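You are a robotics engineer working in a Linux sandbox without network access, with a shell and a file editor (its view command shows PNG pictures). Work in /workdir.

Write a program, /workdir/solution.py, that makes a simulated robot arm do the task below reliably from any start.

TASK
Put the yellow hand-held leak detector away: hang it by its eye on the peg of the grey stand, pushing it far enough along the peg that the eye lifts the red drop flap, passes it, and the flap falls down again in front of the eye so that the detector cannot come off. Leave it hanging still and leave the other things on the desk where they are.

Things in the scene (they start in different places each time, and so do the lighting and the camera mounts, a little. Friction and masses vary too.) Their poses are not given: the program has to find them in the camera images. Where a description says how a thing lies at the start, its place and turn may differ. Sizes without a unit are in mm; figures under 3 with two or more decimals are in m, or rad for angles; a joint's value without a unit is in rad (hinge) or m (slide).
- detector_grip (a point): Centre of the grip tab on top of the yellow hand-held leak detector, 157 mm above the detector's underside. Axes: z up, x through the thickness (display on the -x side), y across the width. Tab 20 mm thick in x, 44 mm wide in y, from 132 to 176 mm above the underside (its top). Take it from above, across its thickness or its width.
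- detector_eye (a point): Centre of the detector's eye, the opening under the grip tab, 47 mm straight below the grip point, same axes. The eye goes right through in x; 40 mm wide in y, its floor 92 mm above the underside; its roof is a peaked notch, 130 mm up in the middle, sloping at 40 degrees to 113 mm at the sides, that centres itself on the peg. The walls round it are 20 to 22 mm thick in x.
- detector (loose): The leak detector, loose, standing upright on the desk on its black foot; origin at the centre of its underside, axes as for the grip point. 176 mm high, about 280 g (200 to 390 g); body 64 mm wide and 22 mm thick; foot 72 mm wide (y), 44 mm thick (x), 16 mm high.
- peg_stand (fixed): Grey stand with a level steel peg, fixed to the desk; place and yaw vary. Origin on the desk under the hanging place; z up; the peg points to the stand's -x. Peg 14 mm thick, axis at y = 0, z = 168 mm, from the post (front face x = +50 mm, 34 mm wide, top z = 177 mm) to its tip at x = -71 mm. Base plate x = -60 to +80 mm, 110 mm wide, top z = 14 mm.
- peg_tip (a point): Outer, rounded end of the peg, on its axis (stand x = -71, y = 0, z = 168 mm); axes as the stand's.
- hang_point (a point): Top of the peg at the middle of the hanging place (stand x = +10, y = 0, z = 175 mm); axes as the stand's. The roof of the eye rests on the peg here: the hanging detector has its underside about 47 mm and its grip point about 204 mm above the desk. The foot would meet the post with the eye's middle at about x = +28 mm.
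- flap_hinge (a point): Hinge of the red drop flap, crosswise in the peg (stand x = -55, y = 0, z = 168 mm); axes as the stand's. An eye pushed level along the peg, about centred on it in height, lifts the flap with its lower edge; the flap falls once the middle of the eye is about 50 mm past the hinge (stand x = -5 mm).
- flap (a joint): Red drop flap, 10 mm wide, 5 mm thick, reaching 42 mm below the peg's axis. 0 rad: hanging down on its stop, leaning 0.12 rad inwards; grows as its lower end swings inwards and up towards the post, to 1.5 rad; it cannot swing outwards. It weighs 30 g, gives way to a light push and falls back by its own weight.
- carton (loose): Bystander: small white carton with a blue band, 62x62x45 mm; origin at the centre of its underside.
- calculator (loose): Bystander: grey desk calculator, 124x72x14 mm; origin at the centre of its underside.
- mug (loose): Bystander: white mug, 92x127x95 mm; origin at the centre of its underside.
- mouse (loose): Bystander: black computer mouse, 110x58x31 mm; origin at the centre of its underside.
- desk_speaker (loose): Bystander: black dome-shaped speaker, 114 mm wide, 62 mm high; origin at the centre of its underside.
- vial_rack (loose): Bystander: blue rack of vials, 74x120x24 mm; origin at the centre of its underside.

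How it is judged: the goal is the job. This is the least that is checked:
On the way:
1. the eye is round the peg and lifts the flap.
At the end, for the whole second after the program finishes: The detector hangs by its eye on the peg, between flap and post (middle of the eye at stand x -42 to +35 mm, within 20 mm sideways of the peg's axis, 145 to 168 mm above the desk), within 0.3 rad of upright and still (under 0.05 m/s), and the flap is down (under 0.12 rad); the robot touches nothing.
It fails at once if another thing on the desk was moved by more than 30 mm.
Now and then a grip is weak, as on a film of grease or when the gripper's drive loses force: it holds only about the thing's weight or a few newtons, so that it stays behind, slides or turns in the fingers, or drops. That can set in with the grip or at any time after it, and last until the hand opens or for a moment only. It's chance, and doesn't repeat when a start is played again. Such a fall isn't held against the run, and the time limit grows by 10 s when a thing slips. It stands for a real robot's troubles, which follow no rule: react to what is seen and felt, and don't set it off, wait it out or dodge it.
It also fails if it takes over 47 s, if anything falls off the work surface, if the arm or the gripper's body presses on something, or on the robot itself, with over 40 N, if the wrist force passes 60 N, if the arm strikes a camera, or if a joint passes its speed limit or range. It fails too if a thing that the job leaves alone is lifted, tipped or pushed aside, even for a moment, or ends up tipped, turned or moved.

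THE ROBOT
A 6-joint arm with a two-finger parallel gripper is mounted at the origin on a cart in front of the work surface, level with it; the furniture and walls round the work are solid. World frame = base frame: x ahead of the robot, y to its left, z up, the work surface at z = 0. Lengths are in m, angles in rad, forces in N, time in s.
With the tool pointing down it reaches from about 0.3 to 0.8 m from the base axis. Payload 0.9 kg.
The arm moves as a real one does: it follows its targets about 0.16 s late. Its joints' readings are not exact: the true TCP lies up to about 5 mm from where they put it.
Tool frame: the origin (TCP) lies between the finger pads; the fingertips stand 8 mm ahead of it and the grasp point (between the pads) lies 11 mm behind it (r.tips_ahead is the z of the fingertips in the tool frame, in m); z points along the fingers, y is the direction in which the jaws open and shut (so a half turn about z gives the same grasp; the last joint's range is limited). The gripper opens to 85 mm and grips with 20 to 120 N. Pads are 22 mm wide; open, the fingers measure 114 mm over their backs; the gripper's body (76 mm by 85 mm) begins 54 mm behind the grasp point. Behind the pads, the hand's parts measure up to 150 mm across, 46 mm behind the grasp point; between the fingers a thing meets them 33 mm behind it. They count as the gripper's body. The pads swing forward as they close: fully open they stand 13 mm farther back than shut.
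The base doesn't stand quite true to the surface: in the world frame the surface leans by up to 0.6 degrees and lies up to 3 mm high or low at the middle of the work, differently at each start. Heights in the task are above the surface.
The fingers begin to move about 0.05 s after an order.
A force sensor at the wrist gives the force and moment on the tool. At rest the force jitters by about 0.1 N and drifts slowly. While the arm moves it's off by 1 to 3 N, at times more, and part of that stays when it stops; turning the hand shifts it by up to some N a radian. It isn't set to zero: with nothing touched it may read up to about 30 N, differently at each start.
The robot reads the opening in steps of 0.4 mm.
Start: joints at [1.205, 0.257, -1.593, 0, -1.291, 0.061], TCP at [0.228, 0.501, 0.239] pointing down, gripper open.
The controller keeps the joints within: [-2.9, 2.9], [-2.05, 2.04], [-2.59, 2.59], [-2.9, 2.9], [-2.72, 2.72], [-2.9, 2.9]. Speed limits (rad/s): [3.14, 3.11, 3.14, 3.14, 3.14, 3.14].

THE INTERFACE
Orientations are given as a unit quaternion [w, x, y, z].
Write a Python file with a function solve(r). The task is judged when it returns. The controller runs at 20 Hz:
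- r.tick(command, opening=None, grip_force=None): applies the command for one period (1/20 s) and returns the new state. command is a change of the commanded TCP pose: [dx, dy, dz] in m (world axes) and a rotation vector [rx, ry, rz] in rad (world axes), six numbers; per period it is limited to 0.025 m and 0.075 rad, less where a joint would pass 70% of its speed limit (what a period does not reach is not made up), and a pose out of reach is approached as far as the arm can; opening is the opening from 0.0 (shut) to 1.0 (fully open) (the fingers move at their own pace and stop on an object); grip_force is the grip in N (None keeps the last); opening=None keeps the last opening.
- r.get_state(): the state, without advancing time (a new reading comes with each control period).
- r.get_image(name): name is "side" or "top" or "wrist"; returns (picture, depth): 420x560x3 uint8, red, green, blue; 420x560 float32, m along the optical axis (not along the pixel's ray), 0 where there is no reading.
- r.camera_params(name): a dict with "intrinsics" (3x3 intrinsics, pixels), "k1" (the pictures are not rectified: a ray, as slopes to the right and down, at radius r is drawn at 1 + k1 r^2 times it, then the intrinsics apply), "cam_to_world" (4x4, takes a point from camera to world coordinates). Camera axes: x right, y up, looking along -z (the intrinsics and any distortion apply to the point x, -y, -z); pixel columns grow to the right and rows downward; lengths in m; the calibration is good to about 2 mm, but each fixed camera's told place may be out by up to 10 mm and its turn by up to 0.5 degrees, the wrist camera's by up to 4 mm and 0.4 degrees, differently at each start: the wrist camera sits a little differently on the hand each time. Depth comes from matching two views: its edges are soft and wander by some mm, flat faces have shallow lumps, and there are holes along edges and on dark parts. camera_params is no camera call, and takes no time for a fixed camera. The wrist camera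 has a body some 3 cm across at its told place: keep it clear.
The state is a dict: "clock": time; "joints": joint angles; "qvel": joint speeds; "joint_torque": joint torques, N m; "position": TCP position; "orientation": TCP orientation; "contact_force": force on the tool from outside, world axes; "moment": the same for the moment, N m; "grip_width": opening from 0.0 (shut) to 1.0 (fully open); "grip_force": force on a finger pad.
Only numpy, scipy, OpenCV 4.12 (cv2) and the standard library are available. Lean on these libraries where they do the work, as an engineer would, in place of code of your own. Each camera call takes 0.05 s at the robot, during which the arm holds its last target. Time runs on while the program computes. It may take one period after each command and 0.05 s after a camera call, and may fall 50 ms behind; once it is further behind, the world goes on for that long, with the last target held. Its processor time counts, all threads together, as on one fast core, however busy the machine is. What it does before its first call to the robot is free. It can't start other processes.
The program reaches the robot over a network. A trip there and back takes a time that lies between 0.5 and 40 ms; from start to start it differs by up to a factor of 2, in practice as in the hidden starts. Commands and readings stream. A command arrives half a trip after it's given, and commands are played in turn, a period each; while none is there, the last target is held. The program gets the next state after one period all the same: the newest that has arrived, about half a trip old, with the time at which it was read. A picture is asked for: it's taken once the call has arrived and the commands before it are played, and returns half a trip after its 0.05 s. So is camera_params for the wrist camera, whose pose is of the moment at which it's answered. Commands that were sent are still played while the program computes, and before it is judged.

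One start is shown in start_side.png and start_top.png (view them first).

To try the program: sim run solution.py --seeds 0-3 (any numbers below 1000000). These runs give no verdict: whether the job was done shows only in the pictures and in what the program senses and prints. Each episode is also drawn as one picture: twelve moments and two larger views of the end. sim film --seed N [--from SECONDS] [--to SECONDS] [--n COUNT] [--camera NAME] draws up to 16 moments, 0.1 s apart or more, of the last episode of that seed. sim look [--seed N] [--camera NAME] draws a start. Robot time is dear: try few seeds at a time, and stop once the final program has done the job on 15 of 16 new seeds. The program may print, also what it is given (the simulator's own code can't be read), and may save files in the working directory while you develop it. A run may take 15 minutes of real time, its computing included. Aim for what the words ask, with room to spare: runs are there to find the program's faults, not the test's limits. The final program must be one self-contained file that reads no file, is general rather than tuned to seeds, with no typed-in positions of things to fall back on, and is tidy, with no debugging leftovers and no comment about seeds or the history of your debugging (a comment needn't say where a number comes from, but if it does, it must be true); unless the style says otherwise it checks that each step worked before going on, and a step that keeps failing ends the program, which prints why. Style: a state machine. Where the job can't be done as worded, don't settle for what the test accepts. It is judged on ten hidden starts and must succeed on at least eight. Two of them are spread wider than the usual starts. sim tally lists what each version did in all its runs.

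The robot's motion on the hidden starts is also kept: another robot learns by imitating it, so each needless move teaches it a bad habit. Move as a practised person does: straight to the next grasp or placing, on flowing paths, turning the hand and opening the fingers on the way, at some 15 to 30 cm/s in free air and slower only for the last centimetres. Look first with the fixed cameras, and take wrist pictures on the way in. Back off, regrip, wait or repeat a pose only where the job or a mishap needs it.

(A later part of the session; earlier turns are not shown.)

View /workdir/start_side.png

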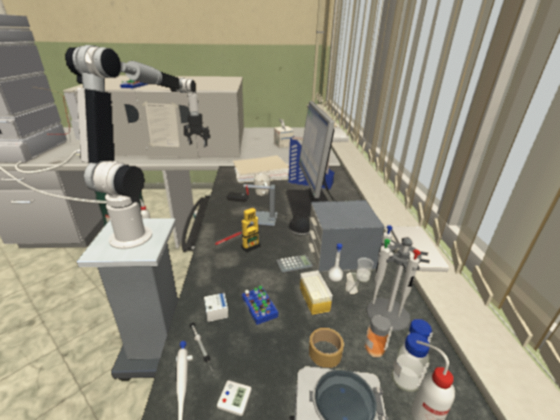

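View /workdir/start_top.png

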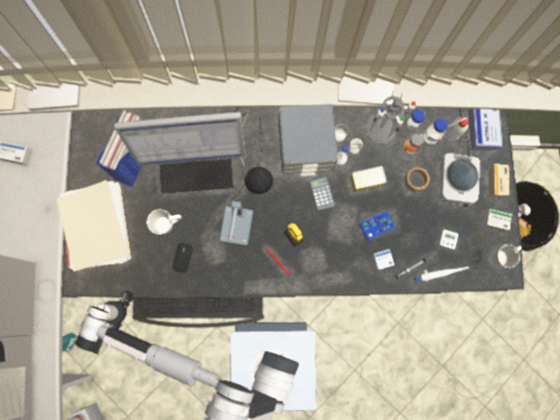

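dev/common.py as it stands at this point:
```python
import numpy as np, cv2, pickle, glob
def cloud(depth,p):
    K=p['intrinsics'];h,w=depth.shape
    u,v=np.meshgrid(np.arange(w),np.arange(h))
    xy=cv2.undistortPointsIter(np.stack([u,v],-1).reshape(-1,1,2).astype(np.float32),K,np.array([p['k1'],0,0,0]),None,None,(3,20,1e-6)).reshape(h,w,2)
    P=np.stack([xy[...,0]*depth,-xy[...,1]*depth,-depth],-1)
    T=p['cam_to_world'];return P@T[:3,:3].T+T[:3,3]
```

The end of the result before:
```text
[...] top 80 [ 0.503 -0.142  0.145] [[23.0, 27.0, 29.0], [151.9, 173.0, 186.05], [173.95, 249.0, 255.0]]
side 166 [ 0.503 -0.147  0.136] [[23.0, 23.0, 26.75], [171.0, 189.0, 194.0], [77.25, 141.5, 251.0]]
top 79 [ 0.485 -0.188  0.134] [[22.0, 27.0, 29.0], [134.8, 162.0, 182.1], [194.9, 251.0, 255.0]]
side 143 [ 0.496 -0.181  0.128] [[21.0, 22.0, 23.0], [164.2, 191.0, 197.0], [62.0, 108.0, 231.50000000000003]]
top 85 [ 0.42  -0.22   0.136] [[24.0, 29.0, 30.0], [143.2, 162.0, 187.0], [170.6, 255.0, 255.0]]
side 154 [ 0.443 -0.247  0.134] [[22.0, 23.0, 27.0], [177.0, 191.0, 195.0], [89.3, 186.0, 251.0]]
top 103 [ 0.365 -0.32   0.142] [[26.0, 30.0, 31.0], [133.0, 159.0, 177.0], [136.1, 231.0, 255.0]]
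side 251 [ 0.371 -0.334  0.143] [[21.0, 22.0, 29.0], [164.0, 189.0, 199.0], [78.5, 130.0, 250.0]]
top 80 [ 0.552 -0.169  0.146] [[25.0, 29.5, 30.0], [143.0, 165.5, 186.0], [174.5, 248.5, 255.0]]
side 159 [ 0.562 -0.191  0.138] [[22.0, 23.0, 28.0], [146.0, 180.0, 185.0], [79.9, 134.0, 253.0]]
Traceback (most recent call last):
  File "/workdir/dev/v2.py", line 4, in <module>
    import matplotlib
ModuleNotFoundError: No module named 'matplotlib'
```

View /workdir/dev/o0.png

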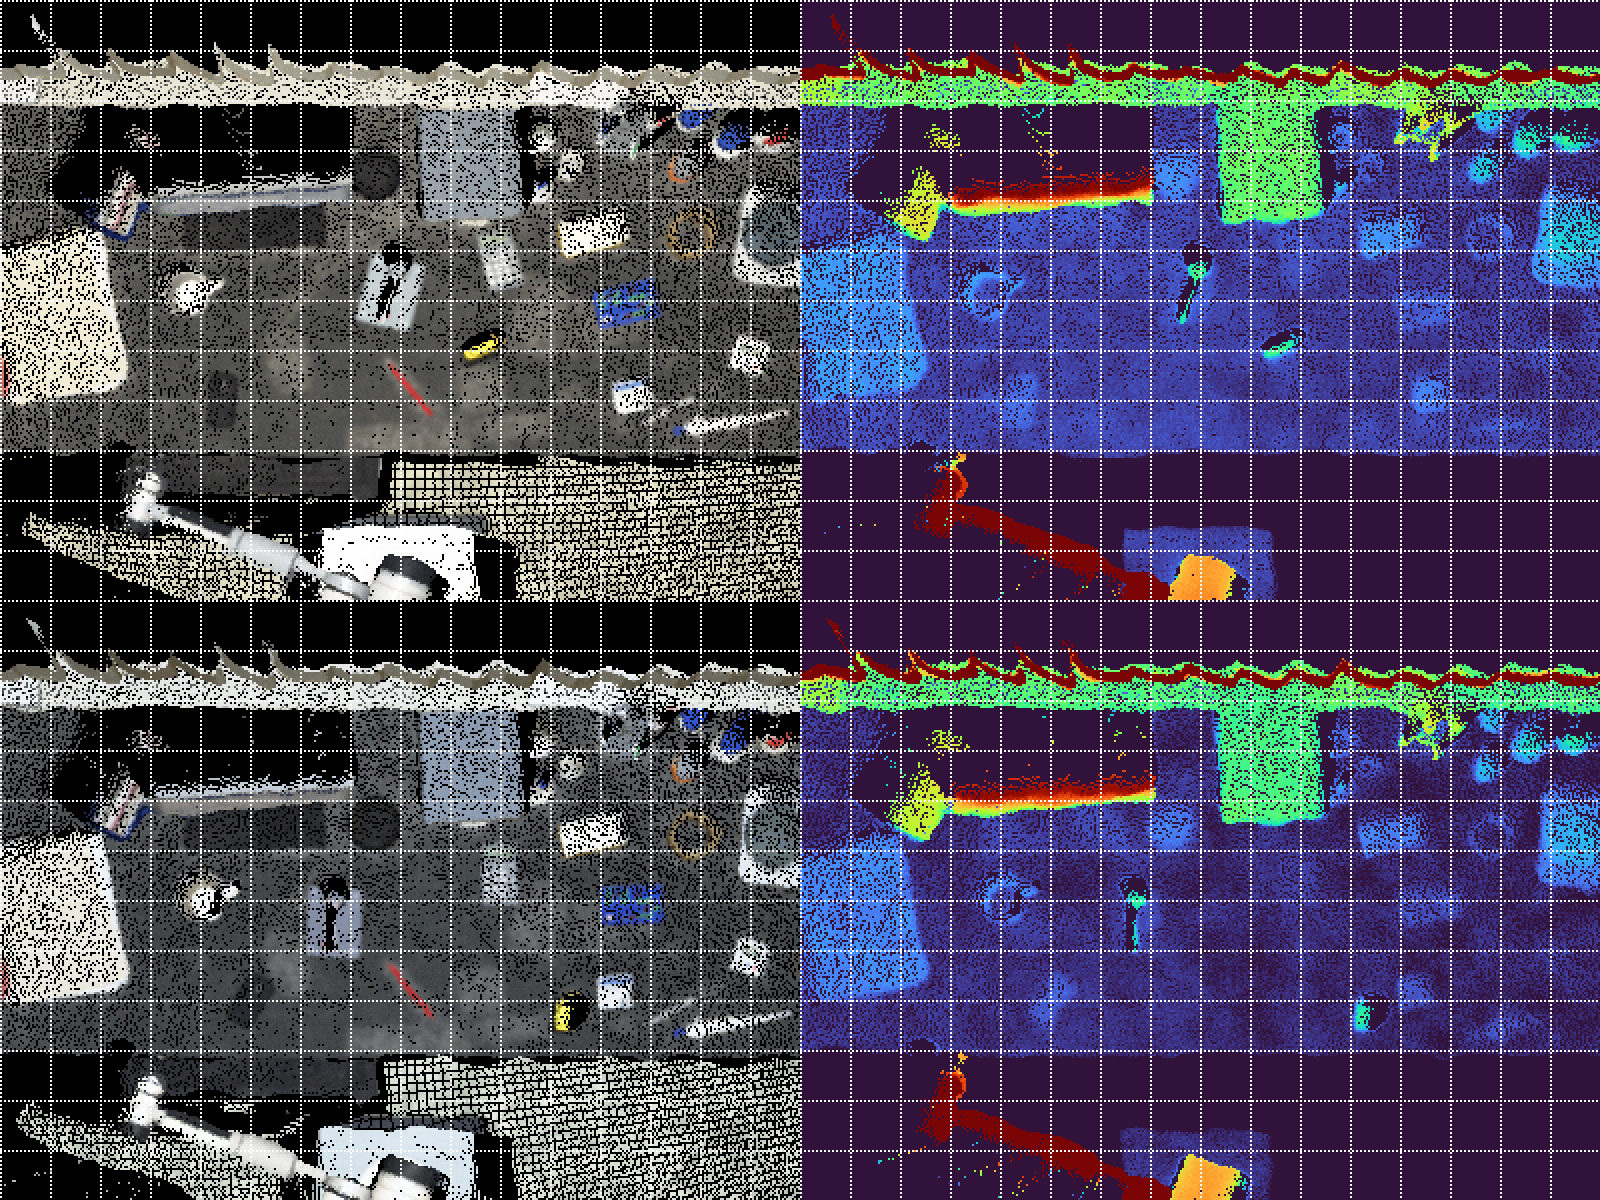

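```bash
cd /workdir/dev; cat > logwrap.py <<'E'


import pickle as _pk, time as _tm, traceback as _tb
_solve = solve
class _Rec:
    def __init__(s, r):
        s.r=r; s.tips_ahead=r.tips_ahead; s.ticks=[]; s.imgs=[]; s.params=[]
    def tick(s, c, opening=None, grip_force=None):
        st=s.r.tick(c, opening=opening, grip_force=grip_force); s.ticks.append((np.array(c),opening,grip_force,st)); return st
    def get_state(s): return s.r.get_state()
    def get_image(s,n):
        a=s.r.get_state(); im=s.r.get_image(n); s.imgs.append((n,im,a,s.r.get_state())); return im
    def camera_params(s,n):
        p=s.r.camera_params(n); s.params.append((n,p,s.r.get_state())); return p
def solve(r):
    q=_Rec(r)
    try: _solve(q)
    except Exception: print(_tb.format_exc())
    name='/workdir/dev/logs/%d.pkl'%(_tm.time_ns()//1000%10**11)
    print('LOG',name)
    _pk.dump(dict(ticks=q.ticks,imgs=q.imgs,params=q.params,dbg=globals().get('DBG')),open(name,'wb'))
E
mkdir -p logs
cat > ex.py <<'E'
import numpy as np, cv2
from scipy.spatial.transform import Rotation as Rot
def cloud(depth,p):
    K=p['intrinsics'];h,w=depth.shape
    u,v=np.meshgrid(np.arange(w),np.arange(h))
    xy=cv2.undistortPoints(np.stack([u,v],-1).reshape(-1,1,2).astype(np.float32),K,np.array([p['k1'],0,0,0])).reshape(h,w,2)
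    P=np.stack([xy[...,0]*depth,-xy[...,1]*depth,-depth],-1)
    T=p['cam_to_world'];return P@T[:3,:3].T+T[:3,3]
def proj(P,p):
    T=p['cam_to_world'];c=(P-T[:3,3])@T[:3,:3];x=c[...,0]/-c[...,2];y=c[...,1]/c[...,2]
    f=1+p['k1']*(x*x+y*y);K=p['intrinsics'];return (K[0,0]*x*f+K[0,2]).astype('f'),(K[1,1]*y*f+K[1,2]).astype('f')
def yel(im):
    h=cv2.cvtColor(im,cv2.COLOR_RGB2HSV);return (h[...,0]>17)&(h[...,0]<35)&(h[...,1]>120)&(h[...,2]>50)
def pca(q):
    c=q.mean(0);w,v=np.linalg.eigh(np.cov(q.T));return c,np.arctan2(v[1,0],v[0,0])
def stand(im,dp,p):
    P=cloud(dp,p);s=.004
    X,Y=np.meshgrid(np.arange(.3,.85,s),np.arange(-.5,.55,s),indexing='ij')
    tall=(((P[...,2]>.11)&(P[...,2]<.21))|(dp==0)).astype('f')
    A=cv2.remap(tall,*proj(np.stack([X,Y,X*0+.17],-1),p),1)
    g=cv2.cvtColor(im,cv2.COLOR_RGB2GRAY).astype('f')
    B=cv2.remap(g,*proj(np.stack([X,Y,X*0+.014],-1),p),1)
    a,b=np.meshgrid(np.arange(-27,28)*s,np.arange(-27,28)*s,indexing='ij');best=(-9,)
    for t in np.arange(-np.pi,np.pi,np.pi/36):
        x=a*np.cos(t)+b*np.sin(t);y=-a*np.sin(t)+b*np.cos(t)
        T1=((x>-.073)&(x<.05)&(abs(y)<.011)|(x>=.045)&(x<.08)&(abs(y)<.02)).astype('f')
        T2=((x>-.06)&(x<.08)&(abs(y)<.055)).astype('f')
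        S=cv2.matchTemplate(A,T1,cv2.TM_CCOEFF_NORMED)+cv2.matchTemplate(B,T2,cv2.TM_CCOEFF_NORMED)
        i,j=np.unravel_index(S.argmax(),S.shape)
        if S[i,j]>best[0]:best=(S[i,j],X[i+27,j+27],Y[i+27,j+27],t)
    return best
def down(y): return Rot.from_euler('z',y)*Rot.from_euler('x',np.pi)
def solve(r):
    s=r.get_state();C=[s['position'].copy(),Rot.from_quat(s['orientation'],scalar_first=True)]
    def go(p,R,T,op=None,f=None,w=6):
        p0,R0=C;rv=(R*R0.inv()).as_rotvec();n=int(T*20);l=0
        for k in range(1,n+1):
            u=k/n;u=u*u*(3-2*u);r.tick(np.r_[(p-p0)*(u-l),rv*(u-l)],op,f);l=u
        C[:]=np.array(p),R
        for k in range(w):s=r.tick(np.zeros(6),op,f)
        print('err',(s['position']-p).round(4),s['contact_force'].round(1),s['grip_width'],s['grip_force'])
    def pic(n):
        im,dp=r.get_image(n);return im,dp,r.camera_params(n)
    pic('side');pic('wrist');im,dp,p=pic('top');P=cloud(dp,p)
    st=stand(im,dp,p);print(st)
    m=yel(im)&(dp>0)&(P[...,2]>.1)&(P[...,2]<.2)&(P[...,0]<.7)&(P[...,0]>.2)&(abs(P[...,1])<.5)
    c,y=pca(P[m][:,:2]);y=(y+np.pi/2)%np.pi-np.pi/2;print(c,y)
    sp=np.r_[st[1:3],0];d=np.array([np.cos(st[3]),np.sin(st[3]),0])
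    go(sp-d*.12+[0,.1,.3],down(.5),2.);pic('wrist')
    go(np.r_[c,.28],down(y),2.);im,dp,p=pic('wrist');P=cloud(dp,p)
    m=yel(im)&(dp>0)&(P[...,2]>.165)&(P[...,2]<.2)
    c,y2=pca(P[m][:,:2]);y+=(y2-y+np.pi/2)%np.pi-np.pi/2;print(c,y)
    go(np.r_[c,.21],down(y),1.);pic('wrist')
    go(np.r_[c,.15],down(y),1.);pic('wrist')
    go(np.r_[c,.15],down(y),.5,0,60,14);pic('wrist')
    go(np.r_[c,.21],down(y),1.);pic('wrist')
    go(sp-d*.14+[0,0,.208],down(st[3]),2.);pic('wrist');pic('side')
    go(sp-d*.11+[0,0,.208],down(st[3]),.6);pic('wrist')
E
cat ex.py logwrap.py > ex_run.py; cd ..; sim run dev/ex_run.py --seeds 0-2
```

```text
seed 0: ran (15.82 s, 0.15 s of it while the program computed)
  peaks (forces smoothed over 0.04 s; joint_speed as a share of its limit): {'wrist_N': 16.01, 'joint_speed': 0.26}
  printed:
    (np.float32(1.791256), np.float64(0.6040000000000003), np.float64(0.020000000000000462), np.float64(-0.2617993877991527))
    [ 0.49695764 -0.15978897] 0.4428436751962024
    err [-0.0005  0.0005  0.0006] [  6.9  11.7 -20.2] 1.002096018735363 0.0
    err [-0.0001  0.0005  0.0006] [  6.7  11.1 -20. ] 1.002096018735363 0.0
    [ 0.49927035 -0.16892801] 0.3782320448647809
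    err [0.0002 0.0003 0.0008] [  6.8  11.4 -19.8] 1.002096018735363 0.0
    err [0.0002 0.0003 0.0008] [  6.8  11.4 -19.8] 1.002096018735363 0.0
    err [0.0003 0.0005 0.0008] [ 4.5 16.4 -4.8] 0.5076697892271662 61.55503749847412
    err [-0.      0.0002  0.0002] [  6.8  11.2 -22.8] 0.5076697892271662 61.20001673698425
    err [ 0.0003 -0.0002  0.0011] [  7.2  10.6 -22.7] 0.5076697892271662 61.32364511489868
    err [-0.0001  0.0003  0.0004] [  7.1  10.4 -22.6] 0.5076697892271662 61.30759119987488
    LOG /workdir/dev/logs/22945500549.pkl
seed 1: ran (15.83 s, 0.16 s of it while the program computed)
  peaks (forces smoothed over 0.04 s; joint_speed as a share of its limit): {'wrist_N': 14.17, 'joint_speed': 0.24}
  printed:
    (np.float32(1.7455547), np.float64(0.5360000000000003), np.float64(0.11600000000000055), np.float64(0.43633231299857833))
    [ 0.42019721 -0.21868747] 0.6569471682409036
    err [-0.0004  0.0004  0.0005] [  1.3 -11.2  -4.9] 1.002096018735363 0.0
    err [-0.0005  0.0006  0.0007] [  1.5 -11.1  -4.8] 1.002096018735363 0.0
    [ 0.43435467 -0.23971194] 0.6868612196282466
    err [0.0002 0.0003 0.0009] [  1.5 -11.1  -5.2] 1.002096018735363 0.0
    err [0.0002 0.0003 0.0008] [  1.5 -11.1  -5.1] 1.002096018735363 0.0
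    err [ 0.0005 -0.0001  0.0009] [  2.4 -12.9   9.1] 0.5076697892271662 63.49998950958252
    err [-0.      0.0002  0.0002] [  1.3 -11.1  -8.1] 0.5076697892271662 61.702641248703
    err [0.0001 0.0002 0.0017] [  1.3 -11.2  -8.1] 0.5076697892271662 61.61743640899658
    err [-0.0001  0.0002  0.0003] [  1.1 -11.3  -7.8] 0.5076697892271662 61.624131202697754
    LOG /workdir/dev/logs/22945326466.pkl
seed 2: ran (15.82 s, 0.15 s of it while the program computed)
  peaks (forces smoothed over 0.04 s; joint_speed as a share of its limit): {'wrist_N': 12.34, 'joint_speed': 0.21}
  printed:
    (np.float32(1.8204477), np.float64(0.6000000000000003), np.float64(0.03200000000000047), np.float64(-0.1745329251994363))
    [ 0.50995764 -0.13931169] -0.5845029287901884
    err [-0.0005  0.0005  0.0007] [ -0.5  -4.4 -17.1] 1.002096018735363 0.0
    err [0.     0.0008 0.0006] [ -1.   -4.5 -17.1] 1.002096018735363 0.0
    [ 0.49794829 -0.1498356 ] -0.7127892974907049
    err [0.0003 0.0003 0.0008] [ -1.1  -4.7 -17.1] 1.002096018735363 0.0
    err [0.0002 0.0002 0.0008] [ -1.   -4.4 -16.9] 1.002096018735363 0.0
    err [ 0.0007 -0.      0.0009] [ 0.4 -2.  -4.9] 0.5032552693208431 63.64619851112366
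    err [-0.      0.0001  0.0002] [ -0.8  -4.6 -19.4] 0.5032552693208431 61.9241988658905
    err [ 0.0002 -0.0001  0.0005] [ -0.9  -4.6 -19.3] 0.5032552693208431 61.881290674209595
    err [-0.0001  0.0003  0.0004] [ -0.6  -4.7 -19.5] 0.5032552693208431 61.88884735107422
    LOG /workdir/dev/logs/22945812819.pkl
seed 0 drawn, picture: /workdir/pics/film_9_0.png
seed 1 drawn, picture: /workdir/pics/film_9_1.png
seed 2 drawn, picture: /workdir/pics/film_9_2.png
3 run
```

```bash
cd /workdir/dev; cat > v3.py <<'E'
from common import *
import sys
d=pickle.load(open(sys.argv[1],'rb'))
t=[]
for (n,(im,dp),a,b),(n2,p,c) in zip(d['imgs'],d['params']):
    print(n,a['clock'],b['clock'],c['clock'],dp[dp>0].min())
    if n!='wrist':continue
    P=cloud(dp,p)
    z=cv2.applyColorMap(np.clip((P[...,2]+.02)/.27*255,0,255).astype(np.uint8),cv2.COLORMAP_TURBO);z[dp==0]=0
    t.append(np.hstack([im[...,::-1],z]))
t=t[1:]
cv2.imwrite('o0.png',np.vstack([np.hstack(t[i:i+2]) for i in range(0,8,2)]))
E
python v3.py logs/22945500549.pkl
```

View /workdir/dev/o0.png

View /workdir/pics/film_9_0.png

```text
side 0.0 0.075 0.075 0.53365105
wrist 0.075 0.1667 0.2 0.073183835
top 0.2 0.2917 0.2917 1.246536
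wrist 2.7417 2.8333 2.875 0.07342965
wrist 5.175 5.275 5.3083 0.07316173
wrist 6.6083 6.7 6.7417 0.073294535
wrist 8.0417 8.1417 8.1833 0.07344516
wrist 9.3833 9.475 9.5167 0.073578075
wrist 10.8167 10.9083 10.95 0.0735209
wrist 13.25 13.35 13.3833 0.07378078
side 13.3833 13.475 13.475 0.53434575
wrist 14.375 14.4667 14.5083 0.07395399
```

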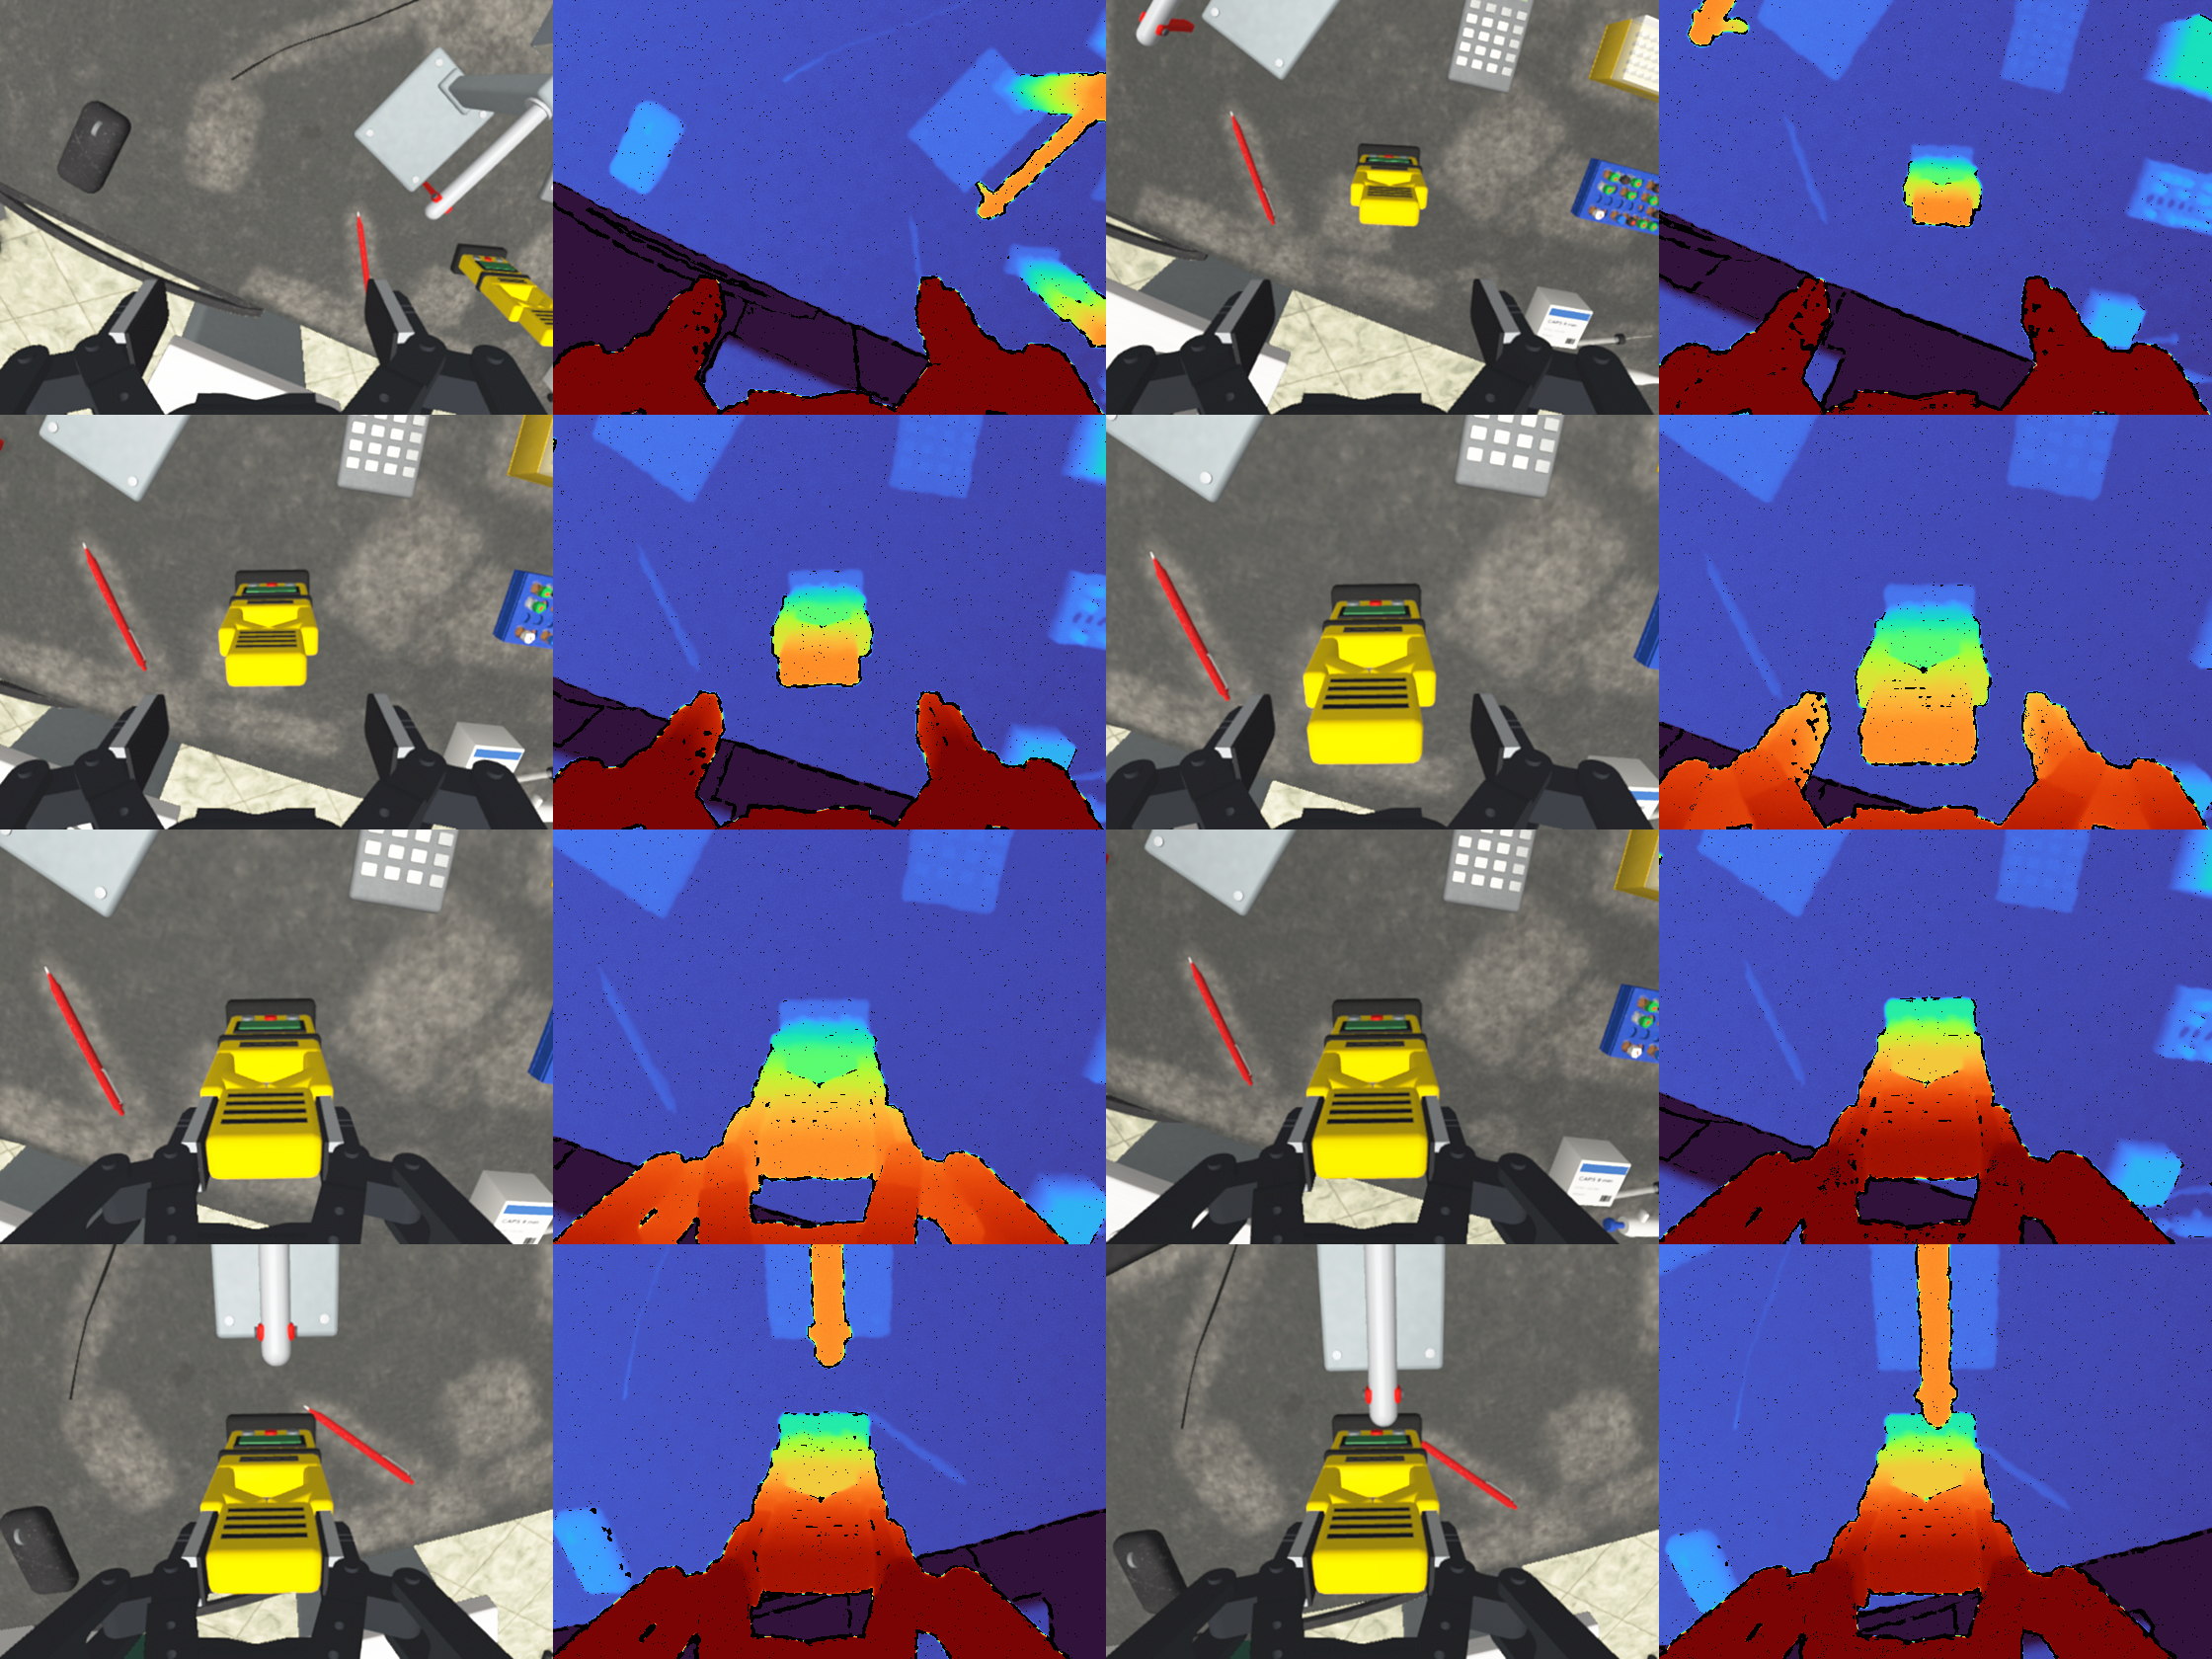

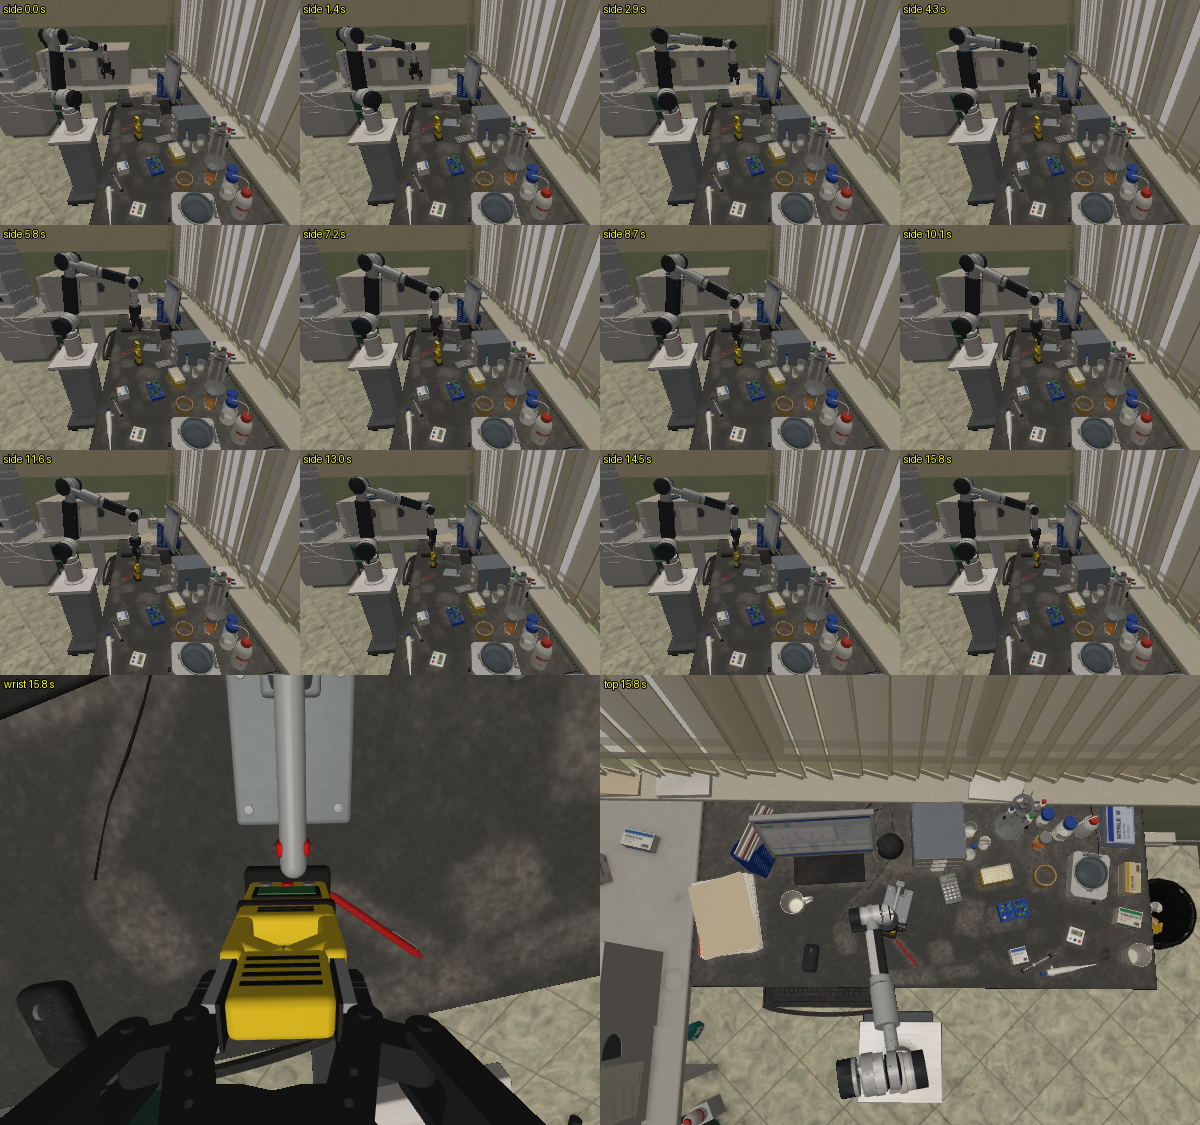

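```bash
cd /workdir/dev; cat > kin.py <<'E'
from common import *
from scipy.spatial.transform import Rotation as Rot
from scipy.optimize import least_squares
import itertools
S=[t[3] for f in glob.glob('logs/*.pkl') for t in pickle.load(open(f,'rb'))['ticks']][::5]
Q=np.array([s['joints'] for s in S]);P=np.array([s['position'] for s in S]);R=Rot.from_quat([s['orientation'] for s in S],scalar_first=True)
print(Q.min(0),Q.max(0))
best=[]
for sg in itertools.product((1,-1),repeat=6):
    r=Rot.identity(len(Q));Rs=[]
    for a,s,q in zip('zyyzyz',sg,Q.T): r=r*Rot.from_euler(a,s*q);Rs.append(r.as_matrix())
    off=(r.inv()*R);e=(off*off.mean().inv()).magnitude().max()
    A=np.concatenate([np.tile(np.eye(3)[:,2:],(len(Q),1,1))]+[Rs[0][:,:,:2],Rs[1][:,:,[0,2]],Rs[2][:,:,[0,2]],Rs[4][:,:,2:]],2).reshape(-1,8)
    x=np.linalg.lstsq(A,P.ravel(),rcond=None)[0]
    best.append((e,sg,off.mean().as_rotvec().round(3),x.round(4),abs(A@x-P.ravel()).max()))
for b in sorted(best,key=lambda b:b[0])[:4]:print(b)
E
python kin.py
cat > v4.py <<'E'
from common import *
from scipy.spatial.transform import Rotation as Rot
rows=[]
for f in sorted(glob.glob('logs/*.pkl')):
    d=pickle.load(open(f,'rb'))
    n,(im,dp),a,b=d['imgs'][-1];p=d['params'][-1][1]
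    P=cloud(dp,p);R=Rot.from_quat(b['orientation'],scalar_first=True).as_matrix()
    L=((P-b['position'])@R)*[1,-1,-1]+[0,0,.15];m=(dp>0)&(abs(L[...,0])<.15)&(abs(L[...,1])<.05)&(L[...,2]>-.02)&(L[...,2]<.19)
    T=np.eye(4);T[:3,:3]=R;T[:3,3]=b['position'];print(np.linalg.inv(T)@p['cam_to_world'])
    L=L[m];c=im[m][:,::-1];I=np.full((640,1200,3),90,np.uint8)
    I[::30]=130;I[:,::30]=130
    v=(600-L[:,2]*3000).astype(int).clip(0,639)
    I[v,(150+L[:,1]*3000).astype(int)]=c
    k=abs(L[:,1])<.018
    I[v[k],(450+L[k,0]*3000).astype(int).clip(0,1199)]=c[k]
    I[(450-L[:,0]*3000).astype(int).clip(0,639),(1050+L[:,1]*3000).astype(int).clip(0,1199)]=c
    rows.append(I)
cv2.imwrite('o0.png',np.vstack(rows))
d=pickle.load(open('logs/22945500549.pkl','rb'))
for t in d['ticks'][150:215]:s=t[3];print(round(s['clock'],3),t[0][:3].round(4),s['position'].round(4),s['contact_force'].round(1),round(s['grip_width'],3),round(s['grip_force'],1))
E
python v4.py
```

View /workdir/dev/o0.png

```text
[-4.37448891e-01 -7.39287808e-02 -1.99495148e+00 -8.44438785e-04
 -1.40359778e+00 -1.12464953e+00] [ 1.20461415  0.28479803 -1.5920763   0.00168411 -1.07308611  0.48581251]
(np.float64(4.936312317595639e-16), (1, 1, -1, 1, -1, 1), array([0.   , 0.   , 3.142]), array([ 2.714e-01, -1.000e-04, -3.330e-02, -0.000e+00,  4.098e-01,
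        0.000e+00,  4.629e-01,  3.006e-01]), np.float64(5.5102269773010804e-05))
(np.float64(0.0027587879951043756), (1, 1, -1, -1, -1, 1), array([ 1.000e-03, -0.000e+00, -3.141e+00]), array([ 2.155e-01, -0.000e+00, -3.320e-02, -0.000e+00,  4.099e-01,
        2.000e-04,  4.629e-01,  2.447e-01]), np.float64(0.0007468010882191733))
(np.float64(0.020103347627799938), (1, -1, 1, 1, 1, 1), array([-4.000e-03,  1.000e-03,  3.142e+00]), array([-0.0719,  0.9762, -0.0334, -0.0871, -0.3887,  0.2809,  0.3844,
       -0.5523]), np.float64(0.010520622030094573))
(np.float64(0.020167509093298886), (1, -1, 1, -1, 1, 1), array([ 3.000e-03, -0.000e+00, -3.141e+00]), array([-0.016 ,  0.9762, -0.0331, -0.0871, -0.3888,  0.2811,  0.3844,
       -0.4963]), np.float64(0.010519229769252791))
[[-2.87581026e-04  9.45916234e-01  3.24410843e-01  8.33742055e-02]
 [ 9.99999314e-01  6.40379807e-04 -9.80746587e-04  9.56068120e-03]
 [-1.13545027e-03  3.24410338e-01 -9.45915770e-01 -1.34293485e-01]
 [ 0.00000000e+00  0.00000000e+00  0.00000000e+00  1.00000000e+00]]
[[-2.20067051e-04  9.45903790e-01  3.24447178e-01  8.33714484e-02]
 [ 9.99999354e-01  5.69916036e-04 -9.83268929e-04  9.53131505e-03]
 [-1.11498546e-03  3.24446752e-01 -9.45903305e-01 -1.34281215e-01]
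 [ 0.00000000e+00  0.00000000e+00  0.00000000e+00  1.00000000e+00]]
[[-2.14018865e-04  9.45915759e-01  3.24412286e-01  8.33736747e-02]
 [ 9.99999381e-01  5.56519606e-04 -9.62978118e-04  9.52118501e-03]
 [-1.09143798e-03  3.24411879e-01 -9.45915293e-01 -1.34299702e-01]
 [ 0.00000000e+00  0.00000000e+00  0.00000000e+00  1.00000000e+00]]
8.533 [0. 0. 0.] [ 0.4995 -0.1686  0.1507] [  6.9  11.4 -19.7] 0.592 0.0
8.583 [0. 0. 0.] [ 0.4996 -0.1685  0.1509] [-0.  21.2 -3.8] 0.508 62.6
8.633 [0. 0. 0.] [ 0.4995 -0.1684  0.1508] [ 4.8 16.1 -4.9] 0.508 61.7
8.683 [0. 0. 0.] [ 0.4995 -0.1684  0.1508] [ 4.4 16.3 -5. ] 0.508 61.6
8.733 [0. 0. 0.] [ 0.4995 -0.1684  0.1508] [ 4.5 16.4 -4.7] 0.508 61.6
8.783 [0. 0. 0.] [ 0.4995 -0.1684  0.1508] [ 4.5 16.4 -4.8] 0.508 61.6
8.833 [0. 0. 0.] [ 0.4995 -0.1684  0.1508] [ 4.4 16.3 -4.8] 0.508 61.6
8.883 [0. 0. 0.] [ 0.4995 -0.1684  0.1509] [ 4.4 16.3 -4.8] 0.508 61.6
8.933 [0. 0. 0.] [ 0.4995 -0.1684  0.1508] [ 4.4 16.4 -4.8] 0.508 61.6
8.983 [0. 0. 0.] [ 0.4995 -0.1684  0.1508] [ 4.4 16.3 -4.7] 0.508 61.6
9.033 [0. 0. 0.] [ 0.4995 -0.1684  0.1508] [ 4.5 16.4 -4.7] 0.508 61.6
9.083 [0. 0. 0.] [ 0.4995 -0.1684  0.1508] [ 4.4 16.4 -4.8] 0.508 61.6
9.133 [0. 0. 0.] [ 0.4995 -0.1684  0.1508] [ 4.4 16.4 -4.8] 0.508 61.6
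9.183 [0. 0. 0.] [ 0.4995 -0.1684  0.1508] [ 4.4 16.3 -4.8] 0.508 61.6
9.233 [0. 0. 0.] [ 0.4995 -0.1684  0.1508] [ 4.4 16.4 -4.8] 0.508 61.6
9.283 [0. 0. 0.] [ 0.4995 -0.1684  0.1508] [ 4.5 16.4 -4.8] 0.508 61.6
9.333 [0. 0. 0.] [ 0.4995 -0.1684  0.1508] [ 4.5 16.4 -4.8] 0.508 61.6
9.383 [0. 0. 0.] [ 0.4995 -0.1684  0.1508] [ 4.5 16.4 -4.8] 0.508 61.6
9.567 [0.     0.     0.0004] [ 0.4995 -0.1684  0.1508] [ 4.5 16.4 -4.7] 0.508 61.6
9.617 [0.     0.     0.0012] [ 0.4995 -0.1684  0.1509] [ 4.5 16.3 -4.8] 0.508 61.6
9.667 [0.    0.    0.002] [ 0.4995 -0.1684  0.1508] [ 4.3 16.3 -4.8] 0.508 61.6
9.717 [0.     0.     0.0026] [ 0.4995 -0.1684  0.1508] [ 4.4 16.3 -4.8] 0.508 61.6
9.767 [0.     0.     0.0031] [ 0.4994 -0.1684  0.1508] [ 5.8 15.  -7. ] 0.508 61.4
9.817 [0.     0.     0.0036] [ 0.4992 -0.1683  0.1509] [  8.   12.2 -14.1] 0.508 60.6
9.867 [0.     0.     0.0039] [ 0.4986 -0.1682  0.1511] [  7.6  11.  -23.1] 0.508 61.1
9.917 [0.     0.     0.0042] [ 0.4967 -0.1678  0.1522] [  5.9  12.  -24.5] 0.508 61.2
9.967 [0.     0.     0.0044] [ 0.4963 -0.1677  0.1553] [  4.9  12.1 -24.5] 0.508 61.2
10.017 [0.     0.     0.0045] [ 0.4971 -0.1679  0.1598] [  6.5  12.5 -24.6] 0.508 61.2
10.067 [0.     0.     0.0045] [ 0.4979 -0.1682  0.1651] [  7.1  12.4 -23.9] 0.508 61.2
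10.117 [0.     0.     0.0044] [ 0.4985 -0.1683  0.1704] [  7.9  11.3 -23.8] 0.508 61.2
10.167 [0.     0.     0.0042] [ 0.4988 -0.1684  0.1756] [  6.3  12.7 -23.1] 0.508 61.2
10.217 [0.     0.     0.0039] [ 0.4991 -0.1685  0.1805] [  5.7  12.1 -22.7] 0.508 61.2
10.267 [0.     0.     0.0036] [ 0.4992 -0.1685  0.1853] [  5.7  11.1 -23.3] 0.508 61.2
10.317 [0.     0.     0.0031] [ 0.4993 -0.1685  0.1897] [  6.8  10.6 -22.8] 0.508 61.2
10.367 [0.     0.     0.0026] [ 0.4993 -0.1685  0.194 ] [  7.2  10.3 -23.5] 0.508 61.2
10.417 [0.    0.    0.002] [ 0.4994 -0.1686  0.1979] [  6.8  11.9 -22.1] 0.508 61.2
10.467 [0.     0.     0.0012] [ 0.4995 -0.1686  0.2013] [  7.5  11.9 -22.8] 0.508 61.2
10.517 [0.     0.     0.0004] [ 0.4995 -0.1686  0.2043] [  7.   10.9 -22.4] 0.508 61.2
10.567 [0. 0. 0.] [ 0.4995 -0.1686  0.2067] [  6.8  11.  -22.4] 0.508 61.2
10.617 [0. 0. 0.] [ 0.4995 -0.1686  0.2084] [  7.2  10.8 -22.5] 0.508 61.2
10.667 [0. 0. 0.] [ 0.4995 -0.1687  0.2095] [  7.3  10.9 -22. ] 0.508 61.2
10.717 [0. 0. 0.] [ 0.4994 -0.1687  0.21  ] [  7.   11.1 -22.2] 0.508 61.2
10.767 [0. 0. 0.] [ 0.4993 -0.1687  0.2102] [  6.7  11.2 -22.6] 0.508 61.2
10.817 [0. 0. 0.] [ 0.4993 -0.1687  0.2102] [  6.8  11.2 -22.8] 0.508 61.2
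11.0 [-0.0001  0.0004 -0.    ] [ 0.4993 -0.1687  0.2103] [  7.   11.4 -22.9] 0.508 61.2
11.05 [-0.0002  0.0012 -0.    ] [ 0.4993 -0.1687  0.2103] [  7.   11.4 -22.8] 0.508 61.2
11.1 [-0.0003  0.002  -0.    ] [ 0.4993 -0.1687  0.2103] [  7.   11.3 -23. ] 0.508 61.2
11.15 [-0.0004  0.0027 -0.    ] [ 0.4993 -0.1688  0.2105] [  6.6  11.3 -23.2] 0.508 61.2
11.2 [-0.0005  0.0034 -0.    ] [ 0.4994 -0.1688  0.211 ] [  6.2  11.5 -23.4] 0.508 61.2
11.25 [-0.0005  0.004  -0.    ] [ 0.4997 -0.168   0.2118] [  7.   11.1 -22.6] 0.508 61.2
11.3 [-0.0006  0.0046 -0.    ] [ 0.4999 -0.166   0.2124] [  6.5   9.9 -22. ] 0.508 61.2
11.35 [-0.0007  0.0051 -0.    ] [ 0.4992 -0.1629  0.2123] [  6.4  10.4 -22.3] 0.508 61.2
11.4 [-0.0008  0.0057 -0.0001] [ 0.4982 -0.159   0.2119] [  7.   10.4 -23.6] 0.508 61.2
11.45 [-0.0008  0.0061 -0.0001] [ 0.4973 -0.1546  0.2117] [  6.9  10.1 -24.4] 0.508 61.2
11.5 [-0.0009  0.0065 -0.0001] [ 0.4966 -0.1498  0.2117] [  6.9  10.5 -25.4] 0.508 61.2
11.55 [-0.0009  0.0069 -0.0001] [ 0.496  -0.1446  0.2116] [  6.6  10.6 -23.1] 0.508 61.2
11.6 [-0.001   0.0073 -0.0001] [ 0.4953 -0.1389  0.2116] [  6.5  10.9 -22.8] 0.508 61.2
11.65 [-0.001   0.0075 -0.0001] [ 0.4945 -0.1327  0.2116] [  7.6  10.6 -21.3] 0.508 61.3
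11.7 [-0.0011  0.0078 -0.0001] [ 0.4936 -0.1262  0.2116] [  6.3   9.7 -21.9] 0.508 61.3
11.75 [-0.0011  0.008  -0.0001] [ 0.4927 -0.1192  0.2115] [  7.5   9.1 -22.4] 0.508 61.3
11.8 [-0.0011  0.0082 -0.0001] [ 0.4917 -0.1119  0.2115] [  6.2  10.7 -22.2] 0.508 61.3
11.85 [-0.0011  0.0083 -0.0001] [ 0.4908 -0.1044  0.2114] [  6.3   9.7 -21.7] 0.508 61.3
11.9 [-0.0011  0.0084 -0.0001] [ 0.4897 -0.0965  0.2114] [  7.7  10.  -22.8] 0.508 61.3
11.95 [-0.0011  0.0084 -0.0001] [ 0.4887 -0.0885  0.2113] [  9.3   9.8 -23.4] 0.508 61.3
12.0 [-0.0011  0.0084 -0.0001] [ 0.4876 -0.0803  0.2113] [  7.7   9.6 -24. ] 0.508 61.3
```

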